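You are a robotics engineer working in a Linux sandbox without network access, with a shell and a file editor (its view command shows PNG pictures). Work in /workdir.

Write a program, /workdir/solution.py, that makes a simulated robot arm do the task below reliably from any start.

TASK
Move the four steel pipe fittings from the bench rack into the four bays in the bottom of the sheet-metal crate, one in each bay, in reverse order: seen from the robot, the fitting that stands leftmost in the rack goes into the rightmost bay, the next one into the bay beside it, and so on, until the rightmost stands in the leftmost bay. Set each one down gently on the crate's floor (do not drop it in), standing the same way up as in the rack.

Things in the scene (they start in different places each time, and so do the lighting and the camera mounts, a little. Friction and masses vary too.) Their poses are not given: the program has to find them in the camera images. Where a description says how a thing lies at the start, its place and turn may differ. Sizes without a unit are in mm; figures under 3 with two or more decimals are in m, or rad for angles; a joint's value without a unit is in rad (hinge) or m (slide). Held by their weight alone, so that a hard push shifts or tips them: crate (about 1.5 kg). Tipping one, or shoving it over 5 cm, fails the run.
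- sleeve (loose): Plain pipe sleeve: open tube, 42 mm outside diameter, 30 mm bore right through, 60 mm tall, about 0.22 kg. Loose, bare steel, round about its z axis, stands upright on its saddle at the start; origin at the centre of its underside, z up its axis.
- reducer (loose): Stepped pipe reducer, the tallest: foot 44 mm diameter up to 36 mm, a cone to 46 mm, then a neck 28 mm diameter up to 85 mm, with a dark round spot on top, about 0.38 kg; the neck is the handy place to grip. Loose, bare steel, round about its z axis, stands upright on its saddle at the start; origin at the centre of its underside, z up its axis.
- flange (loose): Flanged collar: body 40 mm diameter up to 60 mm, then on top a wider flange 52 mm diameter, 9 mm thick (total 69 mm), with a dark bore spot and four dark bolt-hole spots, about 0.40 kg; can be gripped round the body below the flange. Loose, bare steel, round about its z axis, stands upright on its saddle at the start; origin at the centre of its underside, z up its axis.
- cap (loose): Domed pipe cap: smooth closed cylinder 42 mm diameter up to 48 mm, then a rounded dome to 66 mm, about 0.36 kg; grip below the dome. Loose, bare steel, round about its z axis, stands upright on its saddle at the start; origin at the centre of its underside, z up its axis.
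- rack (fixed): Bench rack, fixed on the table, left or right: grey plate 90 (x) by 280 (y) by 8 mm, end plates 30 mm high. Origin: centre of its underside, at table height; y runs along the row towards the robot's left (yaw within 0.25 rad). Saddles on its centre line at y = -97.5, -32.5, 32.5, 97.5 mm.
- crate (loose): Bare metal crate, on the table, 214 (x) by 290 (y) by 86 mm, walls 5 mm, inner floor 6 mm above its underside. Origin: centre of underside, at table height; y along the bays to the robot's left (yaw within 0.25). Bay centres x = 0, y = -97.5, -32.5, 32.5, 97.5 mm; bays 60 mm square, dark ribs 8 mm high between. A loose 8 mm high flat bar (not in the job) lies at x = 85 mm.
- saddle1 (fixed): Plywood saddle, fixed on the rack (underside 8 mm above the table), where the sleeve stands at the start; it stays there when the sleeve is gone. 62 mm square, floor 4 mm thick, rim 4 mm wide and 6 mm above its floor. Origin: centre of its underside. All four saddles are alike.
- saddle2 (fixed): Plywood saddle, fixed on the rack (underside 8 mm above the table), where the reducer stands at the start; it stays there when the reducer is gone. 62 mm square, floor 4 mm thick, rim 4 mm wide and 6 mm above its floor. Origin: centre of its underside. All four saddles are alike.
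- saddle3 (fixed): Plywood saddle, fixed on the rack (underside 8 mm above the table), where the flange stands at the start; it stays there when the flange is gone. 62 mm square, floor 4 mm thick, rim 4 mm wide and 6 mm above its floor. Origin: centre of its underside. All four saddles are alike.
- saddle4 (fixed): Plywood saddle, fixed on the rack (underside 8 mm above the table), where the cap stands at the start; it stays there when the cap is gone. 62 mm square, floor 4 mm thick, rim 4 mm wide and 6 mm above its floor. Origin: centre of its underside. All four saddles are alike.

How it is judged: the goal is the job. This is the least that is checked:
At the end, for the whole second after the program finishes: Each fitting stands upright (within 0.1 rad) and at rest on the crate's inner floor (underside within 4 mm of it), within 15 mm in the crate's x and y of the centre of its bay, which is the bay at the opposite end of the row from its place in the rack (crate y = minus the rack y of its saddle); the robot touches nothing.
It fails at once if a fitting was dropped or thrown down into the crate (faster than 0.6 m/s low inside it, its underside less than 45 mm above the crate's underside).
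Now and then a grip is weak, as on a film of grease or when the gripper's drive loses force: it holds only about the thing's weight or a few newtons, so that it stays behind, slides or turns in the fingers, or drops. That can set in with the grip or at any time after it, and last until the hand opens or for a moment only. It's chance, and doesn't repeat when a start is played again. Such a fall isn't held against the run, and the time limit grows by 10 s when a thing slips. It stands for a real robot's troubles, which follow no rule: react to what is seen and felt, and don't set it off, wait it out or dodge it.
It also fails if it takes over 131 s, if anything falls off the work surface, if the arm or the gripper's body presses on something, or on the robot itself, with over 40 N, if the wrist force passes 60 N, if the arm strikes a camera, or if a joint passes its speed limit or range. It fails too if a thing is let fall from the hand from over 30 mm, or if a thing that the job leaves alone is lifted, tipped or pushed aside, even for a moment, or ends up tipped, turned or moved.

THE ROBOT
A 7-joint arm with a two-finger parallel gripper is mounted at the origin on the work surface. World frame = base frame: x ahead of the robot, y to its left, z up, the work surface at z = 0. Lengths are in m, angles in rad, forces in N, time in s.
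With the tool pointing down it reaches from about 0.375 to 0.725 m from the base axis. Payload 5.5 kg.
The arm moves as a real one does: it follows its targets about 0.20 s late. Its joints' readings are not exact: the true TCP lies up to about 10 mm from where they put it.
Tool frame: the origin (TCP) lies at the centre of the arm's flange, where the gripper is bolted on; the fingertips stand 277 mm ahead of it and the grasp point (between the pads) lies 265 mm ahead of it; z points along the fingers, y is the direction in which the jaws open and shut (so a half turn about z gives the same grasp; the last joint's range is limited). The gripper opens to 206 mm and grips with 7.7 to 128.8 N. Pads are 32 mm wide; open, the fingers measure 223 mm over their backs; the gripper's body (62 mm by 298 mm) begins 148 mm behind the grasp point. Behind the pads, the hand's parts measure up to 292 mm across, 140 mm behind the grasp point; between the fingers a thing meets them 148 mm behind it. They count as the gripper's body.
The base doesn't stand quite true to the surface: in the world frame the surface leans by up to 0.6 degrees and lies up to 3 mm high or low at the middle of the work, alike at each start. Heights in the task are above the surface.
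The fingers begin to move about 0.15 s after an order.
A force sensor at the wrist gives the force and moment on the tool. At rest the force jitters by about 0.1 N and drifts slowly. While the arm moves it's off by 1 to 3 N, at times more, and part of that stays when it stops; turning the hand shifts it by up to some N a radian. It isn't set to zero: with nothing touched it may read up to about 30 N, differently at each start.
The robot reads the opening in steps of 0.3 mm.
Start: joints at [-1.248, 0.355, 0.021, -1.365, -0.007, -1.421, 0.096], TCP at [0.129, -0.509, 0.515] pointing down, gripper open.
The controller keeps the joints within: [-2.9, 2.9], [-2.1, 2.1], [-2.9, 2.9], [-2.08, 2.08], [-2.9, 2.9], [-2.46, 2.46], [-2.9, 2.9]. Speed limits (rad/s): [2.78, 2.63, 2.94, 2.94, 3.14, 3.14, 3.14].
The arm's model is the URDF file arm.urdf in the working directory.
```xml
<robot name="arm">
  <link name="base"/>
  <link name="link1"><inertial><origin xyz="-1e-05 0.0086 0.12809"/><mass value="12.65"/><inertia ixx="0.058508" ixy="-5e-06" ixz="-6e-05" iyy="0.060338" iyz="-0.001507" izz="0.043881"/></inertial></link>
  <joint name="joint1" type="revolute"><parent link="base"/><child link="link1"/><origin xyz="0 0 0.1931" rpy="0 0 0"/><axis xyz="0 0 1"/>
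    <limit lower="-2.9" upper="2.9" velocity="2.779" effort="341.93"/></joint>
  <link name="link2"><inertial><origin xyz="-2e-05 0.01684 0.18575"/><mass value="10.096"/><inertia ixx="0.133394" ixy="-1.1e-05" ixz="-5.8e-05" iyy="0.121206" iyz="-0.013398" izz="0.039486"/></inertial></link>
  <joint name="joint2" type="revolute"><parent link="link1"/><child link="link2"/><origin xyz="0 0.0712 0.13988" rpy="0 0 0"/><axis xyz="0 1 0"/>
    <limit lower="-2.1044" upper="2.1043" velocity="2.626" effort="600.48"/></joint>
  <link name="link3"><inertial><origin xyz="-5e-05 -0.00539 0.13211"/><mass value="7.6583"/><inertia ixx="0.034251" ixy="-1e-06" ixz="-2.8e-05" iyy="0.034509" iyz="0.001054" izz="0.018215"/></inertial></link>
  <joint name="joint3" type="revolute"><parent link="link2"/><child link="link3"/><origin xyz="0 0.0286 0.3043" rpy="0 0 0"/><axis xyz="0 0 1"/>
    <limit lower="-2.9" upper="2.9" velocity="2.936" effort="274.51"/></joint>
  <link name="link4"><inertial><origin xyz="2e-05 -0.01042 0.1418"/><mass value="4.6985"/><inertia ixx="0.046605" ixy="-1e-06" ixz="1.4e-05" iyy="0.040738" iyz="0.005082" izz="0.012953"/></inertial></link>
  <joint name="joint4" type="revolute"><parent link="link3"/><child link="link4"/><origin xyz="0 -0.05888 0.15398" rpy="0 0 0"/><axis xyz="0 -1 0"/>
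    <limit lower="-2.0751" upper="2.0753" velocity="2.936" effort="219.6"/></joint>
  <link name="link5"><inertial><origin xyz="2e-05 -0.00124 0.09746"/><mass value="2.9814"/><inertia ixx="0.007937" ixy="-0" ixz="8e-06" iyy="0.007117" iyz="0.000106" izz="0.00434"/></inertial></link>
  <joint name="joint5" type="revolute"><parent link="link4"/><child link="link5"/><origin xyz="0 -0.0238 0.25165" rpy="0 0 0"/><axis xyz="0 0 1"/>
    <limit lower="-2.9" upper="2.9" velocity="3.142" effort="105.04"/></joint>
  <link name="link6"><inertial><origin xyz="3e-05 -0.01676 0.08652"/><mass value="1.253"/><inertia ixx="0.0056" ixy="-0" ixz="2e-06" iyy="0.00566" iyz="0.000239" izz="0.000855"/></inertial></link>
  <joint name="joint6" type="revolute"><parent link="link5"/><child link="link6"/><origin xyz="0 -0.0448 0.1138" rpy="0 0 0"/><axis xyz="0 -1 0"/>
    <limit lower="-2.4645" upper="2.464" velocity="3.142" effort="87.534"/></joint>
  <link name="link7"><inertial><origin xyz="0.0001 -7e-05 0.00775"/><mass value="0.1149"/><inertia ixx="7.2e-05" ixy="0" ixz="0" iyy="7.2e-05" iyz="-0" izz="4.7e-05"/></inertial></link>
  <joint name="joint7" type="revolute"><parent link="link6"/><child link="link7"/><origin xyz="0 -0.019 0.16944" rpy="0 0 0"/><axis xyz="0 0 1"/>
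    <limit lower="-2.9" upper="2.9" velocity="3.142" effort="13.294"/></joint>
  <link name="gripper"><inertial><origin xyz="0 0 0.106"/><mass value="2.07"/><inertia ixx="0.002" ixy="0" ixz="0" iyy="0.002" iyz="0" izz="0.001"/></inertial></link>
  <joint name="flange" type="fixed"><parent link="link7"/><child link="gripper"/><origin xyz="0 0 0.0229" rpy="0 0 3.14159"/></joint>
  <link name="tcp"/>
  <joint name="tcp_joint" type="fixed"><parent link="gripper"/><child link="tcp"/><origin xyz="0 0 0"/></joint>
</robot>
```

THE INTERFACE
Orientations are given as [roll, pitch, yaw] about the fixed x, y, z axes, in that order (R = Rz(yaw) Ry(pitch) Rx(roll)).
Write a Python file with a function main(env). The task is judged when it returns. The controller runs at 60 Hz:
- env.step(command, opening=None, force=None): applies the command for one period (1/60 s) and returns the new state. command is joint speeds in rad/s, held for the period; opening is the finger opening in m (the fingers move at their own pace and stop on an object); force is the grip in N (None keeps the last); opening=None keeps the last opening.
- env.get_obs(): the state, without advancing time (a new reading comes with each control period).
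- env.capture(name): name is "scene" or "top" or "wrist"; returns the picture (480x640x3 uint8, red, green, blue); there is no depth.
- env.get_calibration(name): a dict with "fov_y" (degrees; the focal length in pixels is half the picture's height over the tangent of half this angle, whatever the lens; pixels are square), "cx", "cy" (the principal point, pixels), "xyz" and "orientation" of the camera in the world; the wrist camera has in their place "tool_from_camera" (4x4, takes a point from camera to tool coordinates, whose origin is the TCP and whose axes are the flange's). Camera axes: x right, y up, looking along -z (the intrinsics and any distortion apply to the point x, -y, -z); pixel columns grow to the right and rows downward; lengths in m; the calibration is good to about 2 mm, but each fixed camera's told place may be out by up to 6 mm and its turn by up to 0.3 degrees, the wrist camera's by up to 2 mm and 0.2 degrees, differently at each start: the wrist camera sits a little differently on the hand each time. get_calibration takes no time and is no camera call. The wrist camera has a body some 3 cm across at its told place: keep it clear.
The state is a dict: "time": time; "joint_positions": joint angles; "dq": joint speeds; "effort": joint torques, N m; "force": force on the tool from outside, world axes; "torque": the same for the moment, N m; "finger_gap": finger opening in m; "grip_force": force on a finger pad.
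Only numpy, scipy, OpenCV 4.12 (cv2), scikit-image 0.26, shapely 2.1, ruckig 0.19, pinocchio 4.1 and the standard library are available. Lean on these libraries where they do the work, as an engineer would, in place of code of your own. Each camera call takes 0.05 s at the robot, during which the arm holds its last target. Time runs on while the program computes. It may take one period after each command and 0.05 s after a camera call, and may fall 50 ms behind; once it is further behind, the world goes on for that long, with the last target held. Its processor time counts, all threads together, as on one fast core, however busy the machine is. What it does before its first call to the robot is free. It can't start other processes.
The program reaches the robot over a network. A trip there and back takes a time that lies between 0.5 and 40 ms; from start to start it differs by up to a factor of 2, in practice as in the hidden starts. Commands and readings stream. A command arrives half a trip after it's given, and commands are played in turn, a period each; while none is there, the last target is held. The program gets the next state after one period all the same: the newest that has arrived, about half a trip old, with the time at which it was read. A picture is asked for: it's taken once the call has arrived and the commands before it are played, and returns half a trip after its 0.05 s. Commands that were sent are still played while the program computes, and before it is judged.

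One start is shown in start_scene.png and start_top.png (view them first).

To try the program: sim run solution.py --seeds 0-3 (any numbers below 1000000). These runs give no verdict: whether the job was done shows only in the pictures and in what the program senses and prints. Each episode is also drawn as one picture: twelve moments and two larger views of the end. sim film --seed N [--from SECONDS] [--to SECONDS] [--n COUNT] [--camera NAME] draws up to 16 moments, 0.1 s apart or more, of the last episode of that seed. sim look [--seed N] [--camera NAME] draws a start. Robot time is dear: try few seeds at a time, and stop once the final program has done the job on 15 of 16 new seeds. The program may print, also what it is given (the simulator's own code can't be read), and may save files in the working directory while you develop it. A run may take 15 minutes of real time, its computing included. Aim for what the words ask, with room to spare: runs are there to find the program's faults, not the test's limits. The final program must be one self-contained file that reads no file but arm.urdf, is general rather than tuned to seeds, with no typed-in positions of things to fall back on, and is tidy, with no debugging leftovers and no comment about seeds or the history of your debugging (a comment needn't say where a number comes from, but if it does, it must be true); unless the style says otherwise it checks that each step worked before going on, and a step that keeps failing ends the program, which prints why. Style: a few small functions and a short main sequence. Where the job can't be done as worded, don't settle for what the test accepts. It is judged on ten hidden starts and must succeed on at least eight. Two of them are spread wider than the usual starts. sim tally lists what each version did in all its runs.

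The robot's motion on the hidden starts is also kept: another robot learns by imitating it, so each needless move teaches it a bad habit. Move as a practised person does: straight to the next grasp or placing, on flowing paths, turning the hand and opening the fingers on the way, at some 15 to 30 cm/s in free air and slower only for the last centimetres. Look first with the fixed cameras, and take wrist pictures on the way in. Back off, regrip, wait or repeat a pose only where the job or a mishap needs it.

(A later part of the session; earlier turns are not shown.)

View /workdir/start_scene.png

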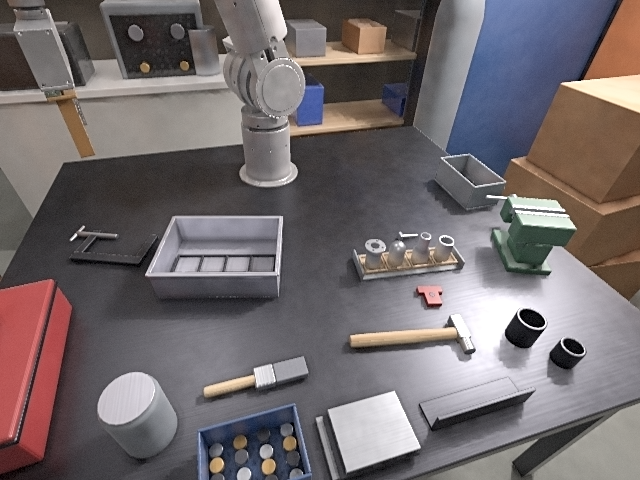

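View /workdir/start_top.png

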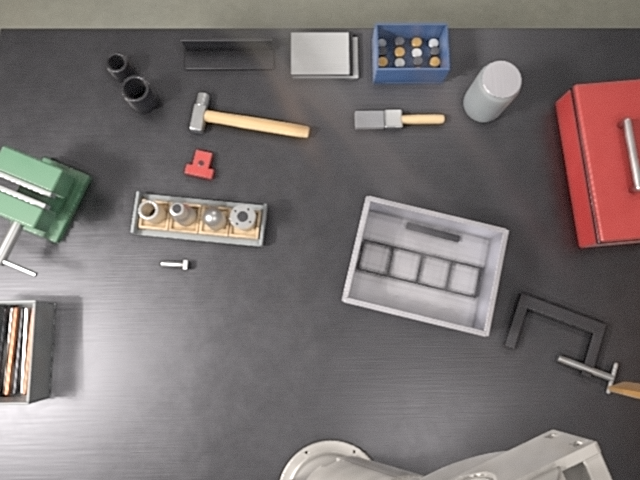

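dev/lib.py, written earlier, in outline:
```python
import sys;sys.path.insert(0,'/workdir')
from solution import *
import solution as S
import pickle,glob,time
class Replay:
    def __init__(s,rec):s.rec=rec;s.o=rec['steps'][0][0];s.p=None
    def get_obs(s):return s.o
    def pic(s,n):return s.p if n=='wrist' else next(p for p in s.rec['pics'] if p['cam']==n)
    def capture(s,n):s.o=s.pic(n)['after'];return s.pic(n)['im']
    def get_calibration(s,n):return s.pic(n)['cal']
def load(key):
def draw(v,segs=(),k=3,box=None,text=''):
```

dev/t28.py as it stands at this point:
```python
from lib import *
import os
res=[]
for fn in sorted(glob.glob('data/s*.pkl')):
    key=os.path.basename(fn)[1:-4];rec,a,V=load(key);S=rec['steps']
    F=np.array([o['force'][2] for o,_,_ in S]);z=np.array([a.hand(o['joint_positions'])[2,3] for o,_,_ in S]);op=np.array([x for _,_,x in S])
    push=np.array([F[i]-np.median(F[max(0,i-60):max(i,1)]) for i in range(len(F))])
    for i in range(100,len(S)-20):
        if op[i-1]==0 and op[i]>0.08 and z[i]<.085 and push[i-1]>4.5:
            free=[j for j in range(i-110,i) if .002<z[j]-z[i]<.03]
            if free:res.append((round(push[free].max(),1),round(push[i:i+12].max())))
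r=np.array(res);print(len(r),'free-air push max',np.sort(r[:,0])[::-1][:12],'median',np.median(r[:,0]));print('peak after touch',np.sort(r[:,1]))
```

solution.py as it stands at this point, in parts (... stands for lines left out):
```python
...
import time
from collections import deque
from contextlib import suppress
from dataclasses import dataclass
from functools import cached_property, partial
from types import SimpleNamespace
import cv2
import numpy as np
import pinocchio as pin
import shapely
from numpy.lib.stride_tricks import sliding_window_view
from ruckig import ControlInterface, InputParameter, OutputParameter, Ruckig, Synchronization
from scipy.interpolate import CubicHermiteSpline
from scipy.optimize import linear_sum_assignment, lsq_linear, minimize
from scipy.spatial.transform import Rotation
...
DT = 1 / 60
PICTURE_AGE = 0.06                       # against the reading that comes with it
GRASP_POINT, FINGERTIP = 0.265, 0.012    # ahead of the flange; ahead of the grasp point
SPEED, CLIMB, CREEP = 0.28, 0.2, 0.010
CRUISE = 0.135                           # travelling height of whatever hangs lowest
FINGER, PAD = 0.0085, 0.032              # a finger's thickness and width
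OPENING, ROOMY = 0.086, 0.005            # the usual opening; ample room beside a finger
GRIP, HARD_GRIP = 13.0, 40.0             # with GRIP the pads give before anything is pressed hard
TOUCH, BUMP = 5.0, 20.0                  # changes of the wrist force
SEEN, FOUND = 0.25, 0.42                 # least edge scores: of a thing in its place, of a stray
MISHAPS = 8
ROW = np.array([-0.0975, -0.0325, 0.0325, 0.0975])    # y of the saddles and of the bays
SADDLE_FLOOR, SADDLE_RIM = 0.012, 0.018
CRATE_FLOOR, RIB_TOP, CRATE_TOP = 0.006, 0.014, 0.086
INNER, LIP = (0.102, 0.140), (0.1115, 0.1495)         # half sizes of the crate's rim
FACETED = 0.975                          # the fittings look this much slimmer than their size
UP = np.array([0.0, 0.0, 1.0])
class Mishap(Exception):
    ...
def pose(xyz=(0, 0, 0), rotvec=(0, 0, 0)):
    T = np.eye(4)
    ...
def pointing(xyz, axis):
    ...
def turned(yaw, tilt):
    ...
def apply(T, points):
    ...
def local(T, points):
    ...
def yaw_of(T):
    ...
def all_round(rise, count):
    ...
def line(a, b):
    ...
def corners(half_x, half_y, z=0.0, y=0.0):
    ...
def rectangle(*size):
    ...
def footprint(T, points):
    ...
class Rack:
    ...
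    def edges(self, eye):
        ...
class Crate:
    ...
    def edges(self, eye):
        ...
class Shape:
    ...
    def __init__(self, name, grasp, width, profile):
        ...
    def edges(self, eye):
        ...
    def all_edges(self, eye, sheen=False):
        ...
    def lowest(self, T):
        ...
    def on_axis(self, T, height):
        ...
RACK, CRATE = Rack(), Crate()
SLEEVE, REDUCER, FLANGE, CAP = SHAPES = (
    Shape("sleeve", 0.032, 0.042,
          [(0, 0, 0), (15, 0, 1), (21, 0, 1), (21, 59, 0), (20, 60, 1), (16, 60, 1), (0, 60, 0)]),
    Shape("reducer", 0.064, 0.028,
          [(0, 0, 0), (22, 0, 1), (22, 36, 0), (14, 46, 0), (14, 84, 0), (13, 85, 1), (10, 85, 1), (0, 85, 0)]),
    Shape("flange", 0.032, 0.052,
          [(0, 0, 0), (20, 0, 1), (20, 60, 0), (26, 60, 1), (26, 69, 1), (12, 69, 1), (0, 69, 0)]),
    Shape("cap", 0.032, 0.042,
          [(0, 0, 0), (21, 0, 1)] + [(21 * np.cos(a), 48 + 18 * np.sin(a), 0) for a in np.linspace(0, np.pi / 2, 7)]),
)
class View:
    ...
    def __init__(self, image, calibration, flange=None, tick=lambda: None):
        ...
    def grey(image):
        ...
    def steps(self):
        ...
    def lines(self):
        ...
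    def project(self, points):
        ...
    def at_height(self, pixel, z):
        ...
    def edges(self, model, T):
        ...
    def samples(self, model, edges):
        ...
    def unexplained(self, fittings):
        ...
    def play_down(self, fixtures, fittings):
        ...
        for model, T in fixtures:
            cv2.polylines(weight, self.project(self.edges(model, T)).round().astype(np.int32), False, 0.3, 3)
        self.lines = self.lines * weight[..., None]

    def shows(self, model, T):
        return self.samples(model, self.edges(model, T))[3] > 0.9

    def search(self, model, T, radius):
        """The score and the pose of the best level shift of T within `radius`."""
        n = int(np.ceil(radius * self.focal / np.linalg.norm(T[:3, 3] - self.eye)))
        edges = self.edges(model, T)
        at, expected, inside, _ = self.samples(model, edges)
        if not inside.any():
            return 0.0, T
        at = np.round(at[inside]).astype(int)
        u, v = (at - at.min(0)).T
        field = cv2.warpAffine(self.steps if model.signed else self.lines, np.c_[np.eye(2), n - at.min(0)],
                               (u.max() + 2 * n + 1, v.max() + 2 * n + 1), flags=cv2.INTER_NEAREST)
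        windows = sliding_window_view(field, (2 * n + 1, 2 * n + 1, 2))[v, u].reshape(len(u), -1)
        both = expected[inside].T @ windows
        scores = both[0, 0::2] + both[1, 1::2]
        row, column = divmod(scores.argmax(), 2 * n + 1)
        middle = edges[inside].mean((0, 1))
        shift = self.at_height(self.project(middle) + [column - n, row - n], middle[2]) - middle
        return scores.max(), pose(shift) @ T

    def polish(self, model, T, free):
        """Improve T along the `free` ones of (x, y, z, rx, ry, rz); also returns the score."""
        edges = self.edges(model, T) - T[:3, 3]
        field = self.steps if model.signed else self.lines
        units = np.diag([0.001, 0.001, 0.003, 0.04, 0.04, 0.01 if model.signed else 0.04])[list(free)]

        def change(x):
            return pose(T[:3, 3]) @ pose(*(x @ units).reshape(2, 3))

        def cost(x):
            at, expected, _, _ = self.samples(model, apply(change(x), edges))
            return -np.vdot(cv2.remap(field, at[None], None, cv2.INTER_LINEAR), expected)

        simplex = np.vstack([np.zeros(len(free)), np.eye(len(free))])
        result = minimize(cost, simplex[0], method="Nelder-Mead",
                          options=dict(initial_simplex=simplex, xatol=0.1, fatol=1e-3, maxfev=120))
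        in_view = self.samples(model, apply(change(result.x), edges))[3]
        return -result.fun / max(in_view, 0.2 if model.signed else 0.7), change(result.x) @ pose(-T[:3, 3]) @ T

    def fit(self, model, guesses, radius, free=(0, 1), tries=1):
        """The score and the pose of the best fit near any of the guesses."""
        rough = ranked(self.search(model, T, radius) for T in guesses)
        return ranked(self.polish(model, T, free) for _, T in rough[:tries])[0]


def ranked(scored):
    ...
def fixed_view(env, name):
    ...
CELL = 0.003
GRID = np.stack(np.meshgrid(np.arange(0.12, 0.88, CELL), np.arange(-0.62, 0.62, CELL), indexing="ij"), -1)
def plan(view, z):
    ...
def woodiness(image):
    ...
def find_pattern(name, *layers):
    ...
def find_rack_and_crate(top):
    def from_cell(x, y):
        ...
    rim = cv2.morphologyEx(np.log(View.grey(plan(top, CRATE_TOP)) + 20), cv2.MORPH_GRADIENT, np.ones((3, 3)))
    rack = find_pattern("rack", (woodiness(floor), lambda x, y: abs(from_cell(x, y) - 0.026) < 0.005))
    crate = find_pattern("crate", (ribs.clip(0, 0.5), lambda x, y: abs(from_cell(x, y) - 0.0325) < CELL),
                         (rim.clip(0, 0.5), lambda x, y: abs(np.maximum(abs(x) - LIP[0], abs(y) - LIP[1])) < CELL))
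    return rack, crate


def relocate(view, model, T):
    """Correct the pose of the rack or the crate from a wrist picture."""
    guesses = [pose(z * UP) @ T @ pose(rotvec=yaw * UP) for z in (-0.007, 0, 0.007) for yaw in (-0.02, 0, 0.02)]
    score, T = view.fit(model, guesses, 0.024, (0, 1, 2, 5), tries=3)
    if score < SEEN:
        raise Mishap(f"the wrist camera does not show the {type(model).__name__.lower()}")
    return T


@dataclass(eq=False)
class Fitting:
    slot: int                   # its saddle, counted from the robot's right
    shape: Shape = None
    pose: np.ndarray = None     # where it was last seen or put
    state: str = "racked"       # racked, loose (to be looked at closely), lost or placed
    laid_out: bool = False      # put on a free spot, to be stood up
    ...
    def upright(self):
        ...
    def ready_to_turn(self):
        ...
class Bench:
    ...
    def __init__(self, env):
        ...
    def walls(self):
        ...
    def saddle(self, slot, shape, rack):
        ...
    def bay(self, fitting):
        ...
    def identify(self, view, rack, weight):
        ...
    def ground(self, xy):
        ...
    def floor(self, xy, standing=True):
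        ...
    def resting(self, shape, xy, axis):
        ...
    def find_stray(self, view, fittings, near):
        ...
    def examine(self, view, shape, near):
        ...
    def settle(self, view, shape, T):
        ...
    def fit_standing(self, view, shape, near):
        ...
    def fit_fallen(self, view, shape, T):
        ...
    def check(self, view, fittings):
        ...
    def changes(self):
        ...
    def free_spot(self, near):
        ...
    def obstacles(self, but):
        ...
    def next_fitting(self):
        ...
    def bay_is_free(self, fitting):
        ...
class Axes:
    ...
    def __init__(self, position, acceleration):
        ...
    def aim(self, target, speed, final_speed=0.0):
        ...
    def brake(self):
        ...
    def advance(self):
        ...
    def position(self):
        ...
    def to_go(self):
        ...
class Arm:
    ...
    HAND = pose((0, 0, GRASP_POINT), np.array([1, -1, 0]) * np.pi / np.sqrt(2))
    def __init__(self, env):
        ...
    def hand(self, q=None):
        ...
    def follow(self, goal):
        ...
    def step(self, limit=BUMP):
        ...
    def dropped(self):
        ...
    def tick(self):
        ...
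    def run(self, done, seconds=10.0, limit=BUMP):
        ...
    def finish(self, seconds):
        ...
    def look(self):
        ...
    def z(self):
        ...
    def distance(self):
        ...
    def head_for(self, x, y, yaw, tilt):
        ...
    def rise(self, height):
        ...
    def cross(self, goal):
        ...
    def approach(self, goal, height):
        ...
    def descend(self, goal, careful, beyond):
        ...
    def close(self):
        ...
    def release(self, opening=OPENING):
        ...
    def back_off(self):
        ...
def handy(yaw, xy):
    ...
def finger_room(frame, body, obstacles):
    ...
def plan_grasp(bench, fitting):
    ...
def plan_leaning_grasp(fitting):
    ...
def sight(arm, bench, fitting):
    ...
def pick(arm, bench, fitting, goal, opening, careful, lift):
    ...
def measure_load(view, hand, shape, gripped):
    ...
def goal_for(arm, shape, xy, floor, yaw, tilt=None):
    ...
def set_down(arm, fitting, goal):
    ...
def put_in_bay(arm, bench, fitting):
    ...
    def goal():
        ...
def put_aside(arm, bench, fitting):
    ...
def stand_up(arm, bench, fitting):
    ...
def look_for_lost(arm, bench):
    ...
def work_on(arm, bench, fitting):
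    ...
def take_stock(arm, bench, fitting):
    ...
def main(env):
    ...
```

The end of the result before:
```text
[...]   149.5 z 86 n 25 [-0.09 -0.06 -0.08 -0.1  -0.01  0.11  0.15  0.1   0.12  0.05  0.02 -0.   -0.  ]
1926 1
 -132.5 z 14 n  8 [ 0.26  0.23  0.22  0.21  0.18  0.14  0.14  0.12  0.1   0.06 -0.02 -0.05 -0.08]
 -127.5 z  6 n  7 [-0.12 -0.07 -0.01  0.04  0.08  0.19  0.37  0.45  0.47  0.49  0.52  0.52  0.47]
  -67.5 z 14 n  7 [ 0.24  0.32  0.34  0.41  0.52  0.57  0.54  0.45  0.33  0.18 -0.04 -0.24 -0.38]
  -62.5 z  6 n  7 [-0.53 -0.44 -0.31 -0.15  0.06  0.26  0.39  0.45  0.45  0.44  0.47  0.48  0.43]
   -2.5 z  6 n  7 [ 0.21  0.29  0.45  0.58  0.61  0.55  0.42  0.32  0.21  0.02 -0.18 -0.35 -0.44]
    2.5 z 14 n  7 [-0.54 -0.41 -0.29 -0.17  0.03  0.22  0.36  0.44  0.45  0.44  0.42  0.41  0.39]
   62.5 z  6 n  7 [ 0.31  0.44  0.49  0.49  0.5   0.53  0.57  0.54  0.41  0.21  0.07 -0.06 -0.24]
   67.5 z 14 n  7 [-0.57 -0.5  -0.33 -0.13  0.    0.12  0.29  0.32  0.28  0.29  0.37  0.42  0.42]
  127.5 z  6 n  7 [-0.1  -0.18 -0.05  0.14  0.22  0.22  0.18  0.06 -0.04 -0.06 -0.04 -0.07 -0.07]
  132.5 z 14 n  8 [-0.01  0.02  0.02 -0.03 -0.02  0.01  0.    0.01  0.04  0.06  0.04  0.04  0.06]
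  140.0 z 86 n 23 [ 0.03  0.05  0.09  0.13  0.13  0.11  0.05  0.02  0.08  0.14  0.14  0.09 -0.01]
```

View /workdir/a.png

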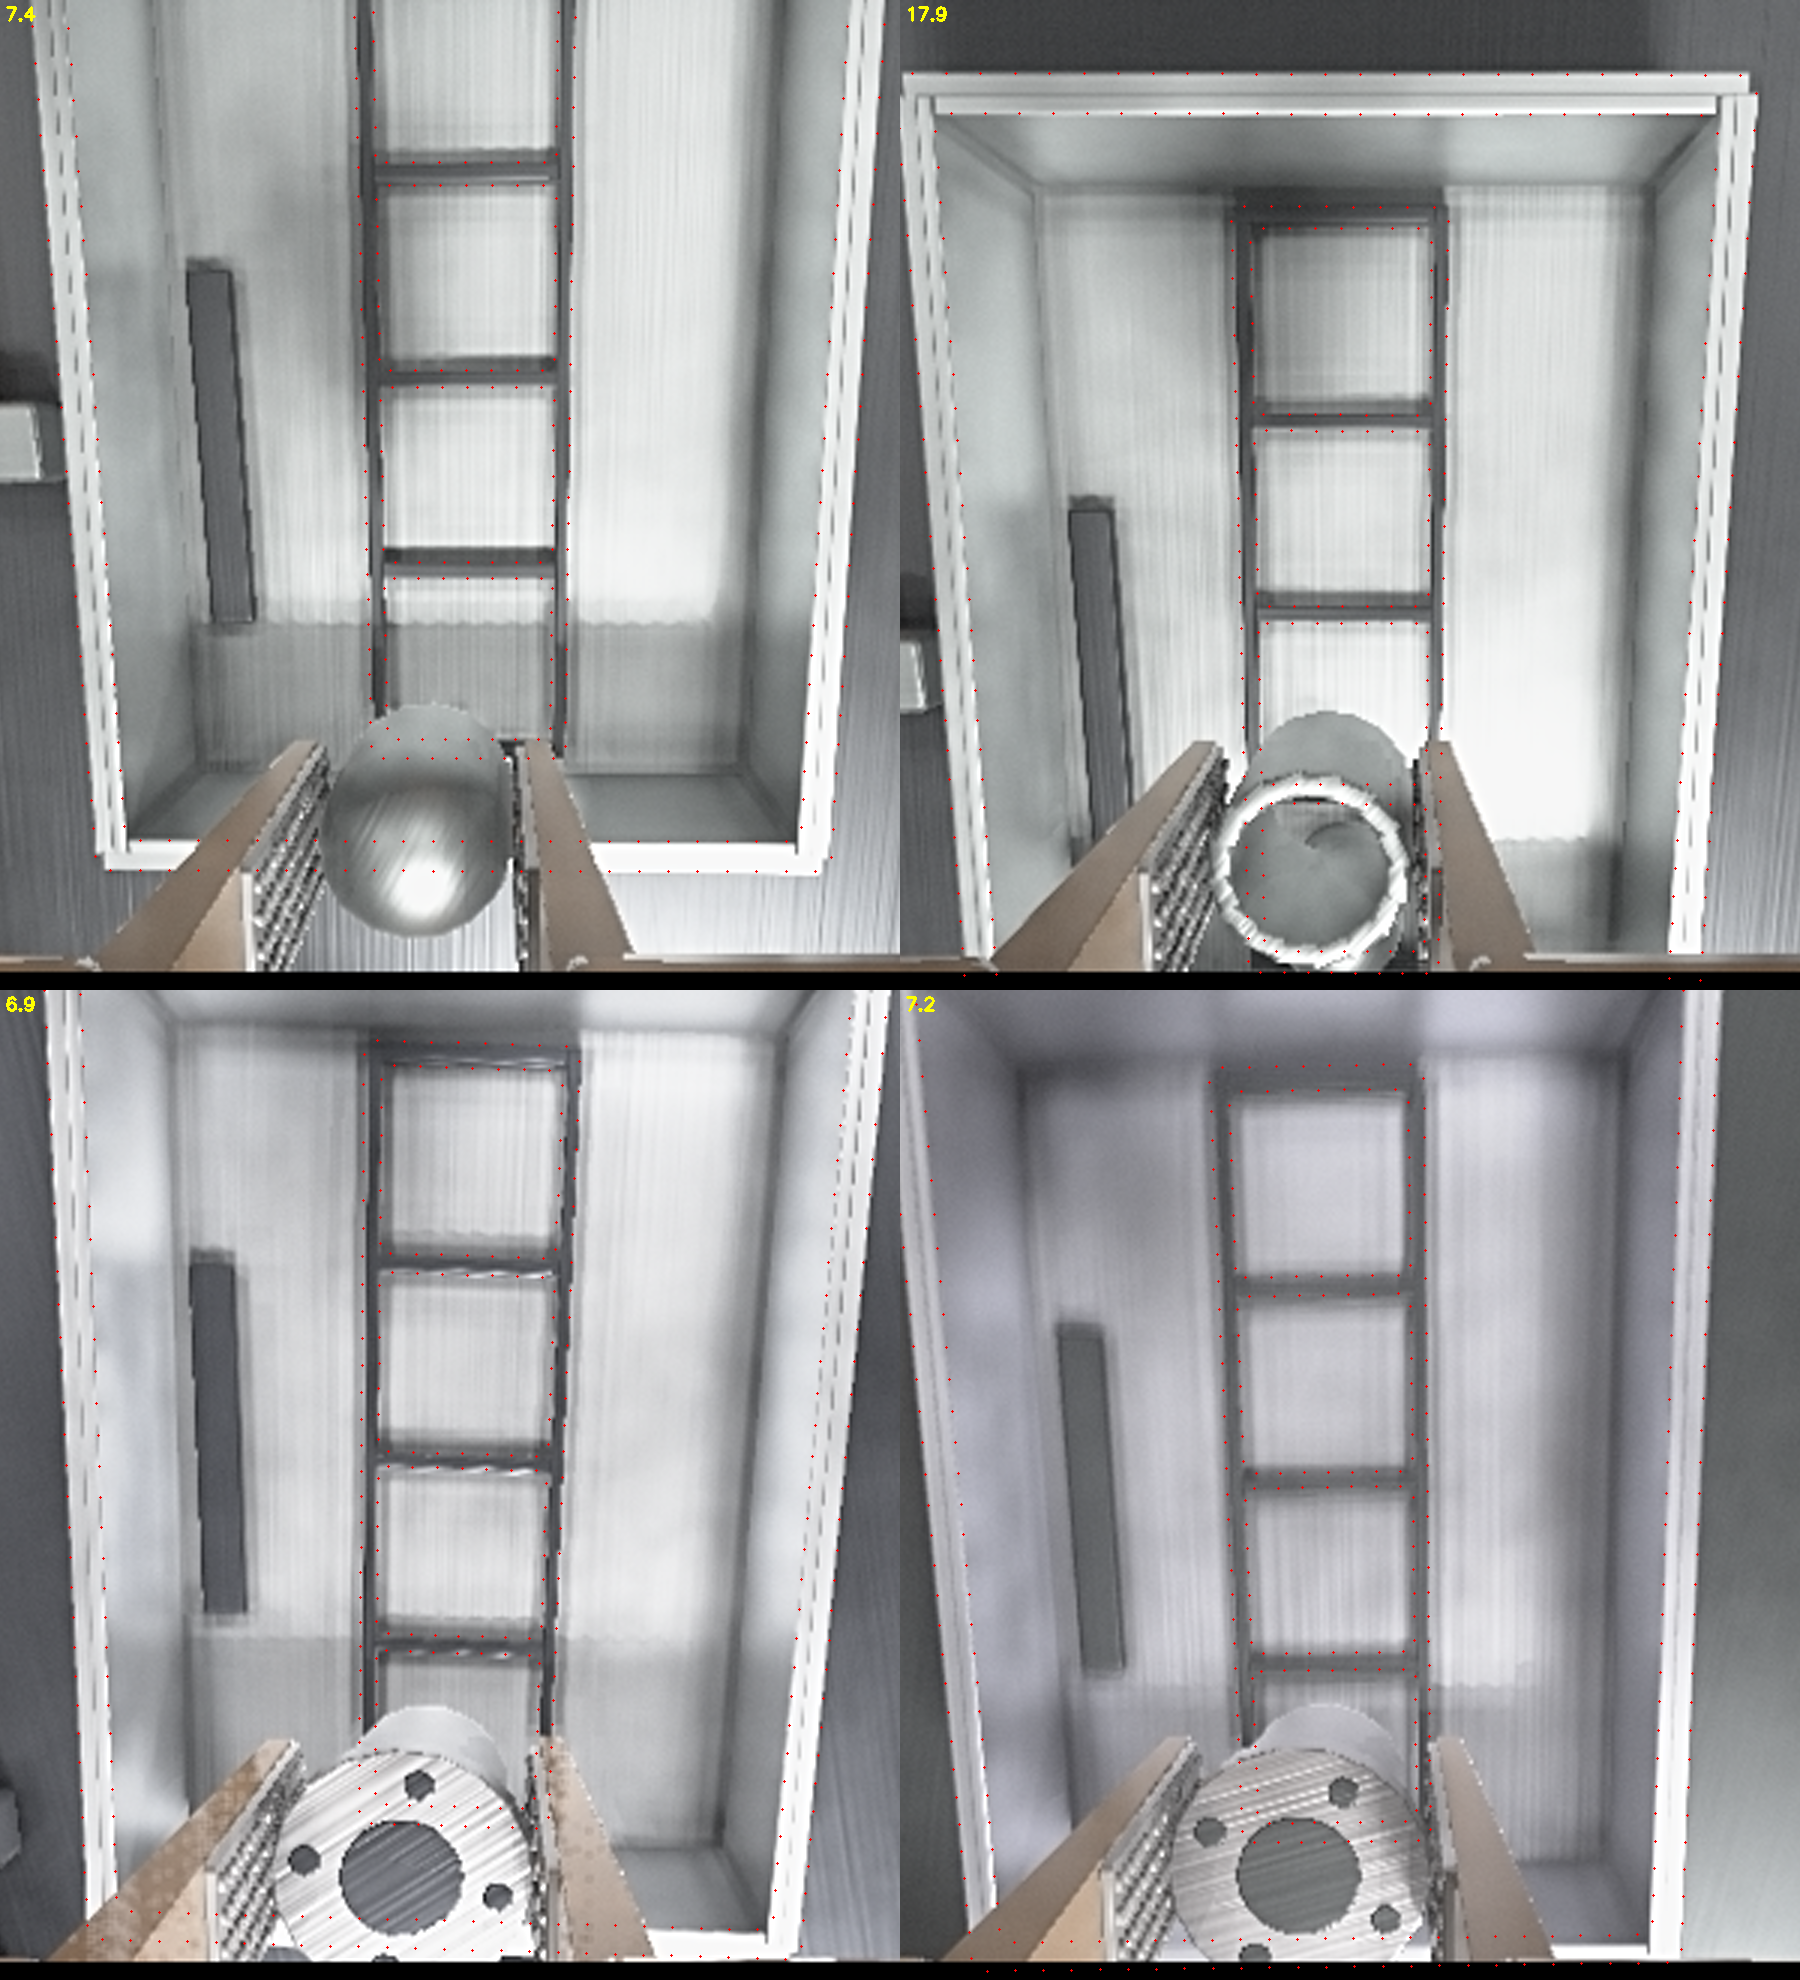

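```bash
cd /workdir && cat > dev/t33.py <<'E'
from lib import *
import os
np.set_printoptions(precision=2,suppress=True,linewidth=200)
try:D=pickle.load(open('data/views.pk','rb'))
except FileNotFoundError:
    D=[]
    for key in [os.path.basename(f)[1:-4] for f in sorted(glob.glob('data/s*.pkl'))]+list(TRUTH):
        rec,a,V=load(key);b=Bench(a.env);P=[p for p in rec['pics'] if p['cam']=='wrist'];W=[v for v in V if v.cam=='wrist']
        cur={'R':b.rack.copy(),'C':b.crate.copy()};top=dict(cur);n={'R':0,'C':0}
        for p,v in zip(P,W):
            for k,M in(('R',RACK),('C',CRATE)):
                d=abs(local(cur[k],v.hand[:3,3]))
                if d[0]<.03 and d[1]<.13 and (k=='R')==(v.gap>.06) and v.gap>.02 and v.hand[2,3]>.115:
                    try:T=cur[k]=relocate(v,M,cur[k])
                    except Mishap:continue
                    D.append((key,k,n[k],p['im'],p['cal'],v.flange,T,top[k]));n[k]+=1
    pickle.dump(D,open('data/views.pk','wb'))
if __name__=='__main__':
  def field(v,s,c):
    g=cv2.GaussianBlur(View.grey(v.image.astype(np.float32)),(0,0),s);gx,gy=(cv2.Sobel(g,-1,*o,scale=1/8) for o in((1,0),(0,1)));m=cv2.magnitude(gx,gy)+c
    return cv2.merge([gx/m,gy/m])
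  res={}
  for key,k,n,im,cal,fl,T,top in D:
    v=View(im,cal,fl);M=RACK if k=='R' else CRATE;dys=np.arange(-45,46)
    S_=[v.samples(M,v.edges(M,T@pose((0,dy/1e3,0)))) for dy in dys]
    F={'fine':v.steps,'2/5':field(v,2,5),'3/4':field(v,3,4),'3/10':field(v,3,10)};F['mix']=(F['fine']+F['3/4'])/2;F['mix2']=(F['fine']+F['2/5'])/2
    for nm,f in F.items():
        s=np.array([np.vdot(cv2.remap(f,p[None],None,cv2.INTER_LINEAR),e) for p,e,_,sh in S_])/S_[45][3]
        res.setdefault((k,n==0,nm),[]).append((s[abs(dys)<=4].max()-s[abs(dys)>9].max(),s[abs(dys)<=4].max()-np.median(s)))
  for kk,r in sorted(res.items()):r=np.array(r);print(kk,len(r),np.percentile(r[:,0],[0,5,20,50]),'ratio',np.percentile(r[:,0]/r[:,1],[0,5,20,50]))
E
python3 dev/t33.py
```

```text
('C', False, '2/5') 51 [0.06 0.07 0.1  0.14] ratio [0.58 0.63 0.69 0.77]
('C', False, '3/10') 51 [0.04 0.05 0.08 0.1 ] ratio [0.59 0.6  0.7  0.78]
('C', False, '3/4') 51 [0.05 0.07 0.1  0.14] ratio [0.58 0.61 0.68 0.77]
('C', False, 'fine') 51 [0.05 0.06 0.09 0.14] ratio [0.62 0.63 0.68 0.74]
('C', False, 'mix') 51 [0.05 0.07 0.1  0.14] ratio [0.61 0.63 0.7  0.79]
('C', False, 'mix2') 51 [0.05 0.07 0.1  0.15] ratio [0.61 0.63 0.69 0.77]
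('C', True, '2/5') 22 [0.09 0.09 0.11 0.14] ratio [0.63 0.63 0.72 0.77]
('C', True, '3/10') 22 [0.06 0.06 0.08 0.1 ] ratio [0.64 0.67 0.73 0.78]
('C', True, '3/4') 22 [0.08 0.1  0.12 0.15] ratio [0.64 0.66 0.72 0.78]
('C', True, 'fine') 22 [0.07 0.07 0.08 0.14] ratio [0.57 0.63 0.69 0.76]
('C', True, 'mix') 22 [0.07 0.08 0.1  0.14] ratio [0.6  0.65 0.72 0.79]
('C', True, 'mix2') 22 [0.07 0.08 0.09 0.14] ratio [0.57 0.63 0.7  0.77]
('R', False, '2/5') 56 [0.11 0.14 0.16 0.19] ratio [0.52 0.57 0.63 0.76]
('R', False, '3/10') 56 [0.04 0.05 0.06 0.08] ratio [0.46 0.53 0.61 0.7 ]
('R', False, '3/4') 56 [0.07 0.07 0.09 0.11] ratio [0.45 0.54 0.62 0.7 ]
('R', False, 'fine') 56 [0.11 0.15 0.19 0.24] ratio [0.57 0.64 0.72 0.78]
('R', False, 'mix') 56 [0.09 0.12 0.14 0.18] ratio [0.56 0.62 0.69 0.77]
('R', False, 'mix2') 56 [0.11 0.15 0.18 0.22] ratio [0.54 0.62 0.68 0.78]
('R', True, '2/5') 25 [0.1  0.13 0.17 0.2 ] ratio [0.65 0.65 0.68 0.73]
('R', True, '3/10') 25 [0.04 0.05 0.06 0.07] ratio [0.61 0.63 0.67 0.72]
('R', True, '3/4') 25 [0.06 0.08 0.1  0.12] ratio [0.59 0.63 0.66 0.73]
('R', True, 'fine') 25 [0.1  0.13 0.2  0.23] ratio [0.64 0.66 0.72 0.77]
('R', True, 'mix') 25 [0.08 0.11 0.16 0.17] ratio [0.65 0.66 0.72 0.77]
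('R', True, 'mix2') 25 [0.1  0.13 0.18 0.21] ratio [0.65 0.65 0.7  0.76]
```

```bash
cd /workdir && cat > dev/t34.py <<'E'
from t33 import *
import multiprocessing as mp
def G(T):return [pose(z*UP)@T@pose(rotvec=y*UP) for z in(-.007,0,.007) for y in(-.02,0,.02)]
F4=(0,1,2,5)
def old(v,M,T):return v.fit(M,G(T),.024,F4,tries=3)
def old30(v,M,T):return v.fit(M,G(T),.03,F4,tries=3)
def again(v,M,P,T,r):
    T=T.copy();T[:3,3]+=T[:3,1]*(T[:3,1]@(P-T)[:3,3]);return v.fit(M,[T],r,F4)
def two(v,M,P):return again(v,M,P,v.fit(M,G(P),.03,F4,tries=1)[1],.03)
def two2(v,M,P):return again(v,M,P,v.fit(M,G(P),.03,F4,tries=2)[1],.03)
def two2p(v,M,P):return v.fit(M,[v.fit(M,G(P),.03,F4,tries=2)[1]],.04,F4)
A=[old,old30,two,two2,two2p]
def job(i):
    key,k,n,im,cal,fl,T,top=D[i];v=View(im,cal,fl);M=RACK if k=='R' else CRATE;rng=np.random.default_rng(i);T=two2(v,M,T)[1];o=[]
    for rep in range(5):
        P=pose(rng.uniform(-1,1,3)*[.018,.023,.008])@T@pose(rotvec=rng.uniform(-.025,.025)*UP);r=[]
        for f in A:
            t=time.process_time();s,R=f(v,M,P);t=time.process_time()-t;c=(0,-ROW[0]*np.sign(local(T,v.flange[:3,3])[1]),0)
            r.append((*local(T,apply(R,c))-c,t,s))
        o.append(r)
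    return o
if __name__=='__main__':
    with mp.Pool(os.cpu_count()) as p:R=np.array(p.map(job,range(len(D))))
    for k in 'RC':
        m=np.array([d[1]==k for d in D]);X=R[m].reshape(-1,len(A),5)
        for j,f in enumerate(A):
            e=abs(X[:,j,:3])*1e3;print(k,f.__name__,len(e),'xy>4:',(e[:,:2].max(1)>4).sum(),'xy>8:',(e[:,:2].max(1)>8).sum(),'z>3:',(e[:,2]>3).sum(),'z>5:',(e[:,2]>5).sum(),'p95',np.percentile(e,95,0),'cpu',X[:,j,3].mean().round(3))
E
nproc; time python3 dev/t34.py
```

```text
4
R old 405 xy>4: 3 xy>8: 2 z>3: 1 z>5: 1 p95 [0.09 0.1  0.34] cpu 0.366
R old30 405 xy>4: 0 xy>8: 0 z>3: 0 z>5: 0 p95 [0.09 0.09 0.34] cpu 0.411
R two 405 xy>4: 0 xy>8: 0 z>3: 0 z>5: 0 p95 [0.09 0.11 0.47] cpu 0.455
R two2 405 xy>4: 0 xy>8: 0 z>3: 0 z>5: 0 p95 [0.1  0.11 0.47] cpu 0.497
R two2p 405 xy>4: 0 xy>8: 0 z>3: 0 z>5: 0 p95 [0.09 0.08 0.35] cpu 0.502
C old 365 xy>4: 15 xy>8: 7 z>3: 4 z>5: 4 p95 [0.13 1.19 0.38] cpu 0.45
C old30 365 xy>4: 19 xy>8: 7 z>3: 2 z>5: 2 p95 [0.12 4.   0.34] cpu 0.47
C two 365 xy>4: 65 xy>8: 34 z>3: 27 z>5: 27 p95 [ 2.14 19.92  8.28] cpu 0.522
C two2 365 xy>4: 61 xy>8: 33 z>3: 10 z>5: 10 p95 [ 0.23 19.57  0.83] cpu 0.568
C two2p 365 xy>4: 9 xy>8: 7 z>3: 10 z>5: 10 p95 [0.12 0.23 0.28] cpu 0.564

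real	8m7.529s
user	32m14.411s
sys	0m1.754s
```

```bash
cd /workdir && python3 - <<'E'
s=open('dev/t34.py').read()
a=s.index('def again');b=s.index('def job')
s=s[:a]+'''def score(v,M,E):
    at,ex,_,_=v.samples(M,E);return np.vdot(cv2.remap(v.steps,at[None],None,cv2.INTER_LINEAR),ex)
def scan(v,M,P,T):
    E=v.edges(M,T);sh=np.outer(local(T,P[:3,3])[1]+np.arange(-.03,.0301,.001),T[:3,1])
    return v.polish(M,pose(max(sh,key=lambda s:score(v,M,E+s)))@T,F4)
def s1(v,M,P):return scan(v,M,P,v.fit(M,G(P),.024,F4,tries=1)[1])
def s2(v,M,P):return scan(v,M,P,v.fit(M,G(P),.024,F4,tries=2)[1])
def s3(v,M,P):return scan(v,M,P,v.fit(M,G(P),.024,F4,tries=3)[1])
two2=s3
A=[s1,s2,s3]
D=[d for d in D if d[1]=='C']+[d for d in D if d[1]=='R'][::3]
'''+s[b:]
open('dev/t34.py','w').write(s)
E
time OMP_NUM_THREADS=1 OPENBLAS_NUM_THREADS=1 python3 dev/t34.py
```

```text
R s1 135 xy>4: 0 xy>8: 0 z>3: 0 z>5: 0 p95 [0.11 0.09 0.39] cpu 0.118
R s2 135 xy>4: 0 xy>8: 0 z>3: 0 z>5: 0 p95 [0.1  0.11 0.4 ] cpu 0.146
R s3 135 xy>4: 0 xy>8: 0 z>3: 0 z>5: 0 p95 [0.09 0.12 0.4 ] cpu 0.177
C s1 365 xy>4: 2 xy>8: 0 z>3: 33 z>5: 33 p95 [2.24 1.15 8.75] cpu 0.14
C s2 365 xy>4: 0 xy>8: 0 z>3: 11 z>5: 11 p95 [0.14 0.17 0.3 ] cpu 0.176
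C s3 365 xy>4: 0 xy>8: 0 z>3: 4 z>5: 4 p95 [0.11 0.12 0.28] cpu 0.211

real	1m15.918s
user	4m33.277s
sys	0m1.188s
```

```bash
cd /workdir && python3 - <<'E'
s=open('dev/t34.py').read()
s=s.replace("two2=s3\nA=[s1,s2,s3]",'''def perz(v,M,P,zs=(-.007,0,.007),r=.024):
    return scan(v,M,P,ranked(v.fit(M,[pose(z*UP)@P@pose(rotvec=y*UP) for y in(-.02,0,.02)],r,F4) for z in zs)[0][1])
def perz2(v,M,P):return perz(v,M,P,(-.009,0,.009))
def late(v,M,P):
    T=scan(v,M,P,v.fit(M,G(P),.024,F4,tries=1)[1])[1]
    return v.fit(M,[pose(z*UP)@T for z in(-.012,-.008,-.004,0,.004,.008,.012)],.005,F4)
two2=s3
A=[s3,perz,perz2,late]''')
open('dev/t34.py','w').write(s)
E
time OMP_NUM_THREADS=1 OPENBLAS_NUM_THREADS=1 python3 dev/t34.py
```

```text
R s3 135 xy>4: 0 xy>8: 0 z>3: 0 z>5: 0 p95 [0.09 0.12 0.4 ] cpu 0.179
R perz 135 xy>4: 0 xy>8: 0 z>3: 0 z>5: 0 p95 [0.11 0.1  0.39] cpu 0.186
R perz2 135 xy>4: 0 xy>8: 0 z>3: 0 z>5: 0 p95 [0.11 0.12 0.42] cpu 0.188
R late 135 xy>4: 0 xy>8: 0 z>3: 0 z>5: 0 p95 [0.09 0.08 0.32] cpu 0.152
C s3 365 xy>4: 0 xy>8: 0 z>3: 4 z>5: 4 p95 [0.11 0.12 0.28] cpu 0.212
C perz 365 xy>4: 0 xy>8: 0 z>3: 4 z>5: 4 p95 [0.11 0.1  0.3 ] cpu 0.212
C perz2 365 xy>4: 0 xy>8: 0 z>3: 7 z>5: 7 p95 [0.14 0.13 0.3 ] cpu 0.214
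C late 365 xy>4: 0 xy>8: 0 z>3: 0 z>5: 0 p95 [0.1  0.08 0.25] cpu 0.181

real	1m56.936s
user	6m55.193s
sys	0m0.960s
```

```bash
cd /workdir && python3 - <<'E'
s=open('solution.py').read()
def rep(a,b):
    global s
    assert s.count(a)==1,a
    s=s.replace(a,b)
rep('''    def search(self, model, T, radius):''','''    def score(self, model, edges):
        at, expected, _, _ = self.samples(model, edges)
        field = self.steps if model.signed else self.lines
        return np.vdot(cv2.remap(field, at[None], None, cv2.INTER_LINEAR), expected)

    def search(self, model, T, radius):''')
rep('''        field = self.steps if model.signed else self.lines
        units =''','''        units =''')
rep('''        def cost(x):
            at, expected, _, _ = self.samples(model, apply(change(x), edges))
            return -np.vdot(cv2.remap(field, at[None], None, cv2.INTER_LINEAR), expected)

''','')
rep('''minimize(cost, simplex[0], method="Nelder-Mead",''','''minimize(lambda x: -self.score(model, apply(change(x), edges)), simplex[0], method="Nelder-Mead",''')
a=s.index("def relocate(");b=s.index("@dataclass(eq=False)")
s=s[:a]+'''def relocate(view, model, guess):
    """Correct the pose of the rack or the crate from a wrist picture. Few edges run
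    across the row, so the place along it is sought anew once the rest is known."""
    free = 0, 1, 2, 5
    guesses = [pose(z * UP) @ guess @ pose(rotvec=yaw * UP) for z in (-0.007, 0, 0.007) for yaw in (-0.02, 0, 0.02)]
    T = view.fit(model, guesses, 0.024, free)[1]
    edges, shifts = view.edges(model, T), np.outer(local(T, guess[:3, 3])[1] + np.linspace(-0.03, 0.03, 61), T[:3, 1])
    T = view.polish(model, pose(max(shifts, key=lambda shift: view.score(model, edges + shift))) @ T, free)[1]
    score, T = view.fit(model, [pose(z * UP) @ T for z in np.linspace(-0.012, 0.012, 7)], 0.005, free)
    if score < SEEN:
        raise Mishap(f"the wrist camera does not show the {type(model).__name__.lower()}")
    return T


'''+s[b:]
rep('''    def fit(self, model, guesses, radius, free=(0, 1), tries=1):''','''    def fit(self, model, guesses, radius, free=(0, 1)):''')
rep('''        rough = ranked(self.search(model, T, radius) for T in guesses)
        return ranked(self.polish(model, T, free) for _, T in rough[:tries])[0]
''','''        return self.polish(model, ranked(self.search(model, T, radius) for T in guesses)[0][1], free)
''')
open('solution.py','w').write(s)
E
grep -n "tries" solution.py
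cat > dev/t35.py <<'E'
from lib import *
import os
np.set_printoptions(precision=2,suppress=True,linewidth=200)
def test(b,v,shape,T):
    t=time.process_time();st=v.fit(shape,[T],.009)[0]
    ly=max(v.search(shape.shiny,b.resting(shape,T[:2,3],ax),.022)[0] for ax in all_round(0,12));return np.array([st,ly,time.process_time()-t])
out=[];rows={}
for key in [os.path.basename(f)[1:-4] for f in sorted(glob.glob('data/s*.pkl'))]+list(TRUTH):
    rec,a,V=load(key);b=Bench(a.env);W=[v for v in V if v.cam=='wrist']
    for i,(u,v) in enumerate(zip(W,W[1:])):
        d=abs(local(b.crate,u.hand[:3,3]))
        if .04<u.gap<.044 and v.gap>.06 and d[0]<.03 and d[1]<.13 and v.t-u.t<4 and np.linalg.norm((v.hand-u.hand)[:2,3])<.06:
            b.crate=relocate(u,CRATE,b.crate);y=ROW[abs(ROW-local(b.crate,v.hand[:3,3])[1]).argmin()]
            if v.fit(SLEEVE,[b.crate@pose((0,y,.036))],.009)[0]>.5:continue
            T=b.crate@pose((0,y,.039));r=test(b,v,CAP,T);print(key,round(v.t,1),r);c=v.project(T[:3,3]).astype(int)
            out.append(draw(v,[],2,(c[0]-60,c[1]-60,c[0]+60,c[1]+60),f'{r[0]:.2f} {r[1]:.2f}'))
rec,a,V=load('7958');b=Bench(a.env);W=[v for v in V if v.cam=='wrist'];cal=[p for p in rec['pics'] if p['cam']=='wrist'][1]['cal'];C=relocate(W[1],CRATE,b.crate)
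im=cv2.imread('pics/part_6_105.png')[...,::-1]
for f,zs in((im[:450,600:],(.1,.15)),(im[450:,:600],(.02,.09))):
    v=View(cv2.resize(f,(640,480),interpolation=cv2.INTER_CUBIC),cal,W[1].flange);v.t=0
    b.crate=relocate(v,CRATE,v.fit(CRATE,[pose(z*UP)@C for z in np.arange(*zs,.005)],.03,(0,1,2,5))[1]);T=b.crate@pose((0,.0975,.039))
    r=test(b,v,CAP,T);print('toppled',r);c=v.project(T[:3,3]).astype(int);out.append(draw(v,[v.edges(CAP,T)],2,(c[0]-60,c[1]-60,c[0]+60,c[1]+60),f'{r[0]:.2f} {r[1]:.2f}'))
sheet(out,7)
E
python3 dev/t35.py
```

View /workdir/a.png

```text
1007 42.8 [0.44 0.27 0.18]
1920 71.6 [0.68 0.28 0.18]
1926 36.5 [0.49 0.23 0.17]
2293 75.0 [0.47 0.23 0.18]
2923 10.6 [0.47 0.31 0.26]
3405 28.6 [0.42 0.22 0.13]
4534 31.9 [0.54 0.24 0.15]
7138 10.5 [0.45 0.26 0.15]
7827 12.0 [0.55 0.24 0.13]
7958 10.4 [0.51 0.32 0.14]
7958a 10.3 [0.51 0.3  0.15]
8574 63.8 [0.36 0.23 0.16]
8658 60.7 [0.52 0.24 0.15]
9522 11.2 [0.46 0.23 0.18]
7543 27.6 [0.43 0.25 0.21]
8073 17.2 [0.6  0.21 0.17]
2625 10.1 [0.44 0.25 0.21]
toppled [0.34 0.37 0.16]
toppled [0.4  0.45 0.11]
```

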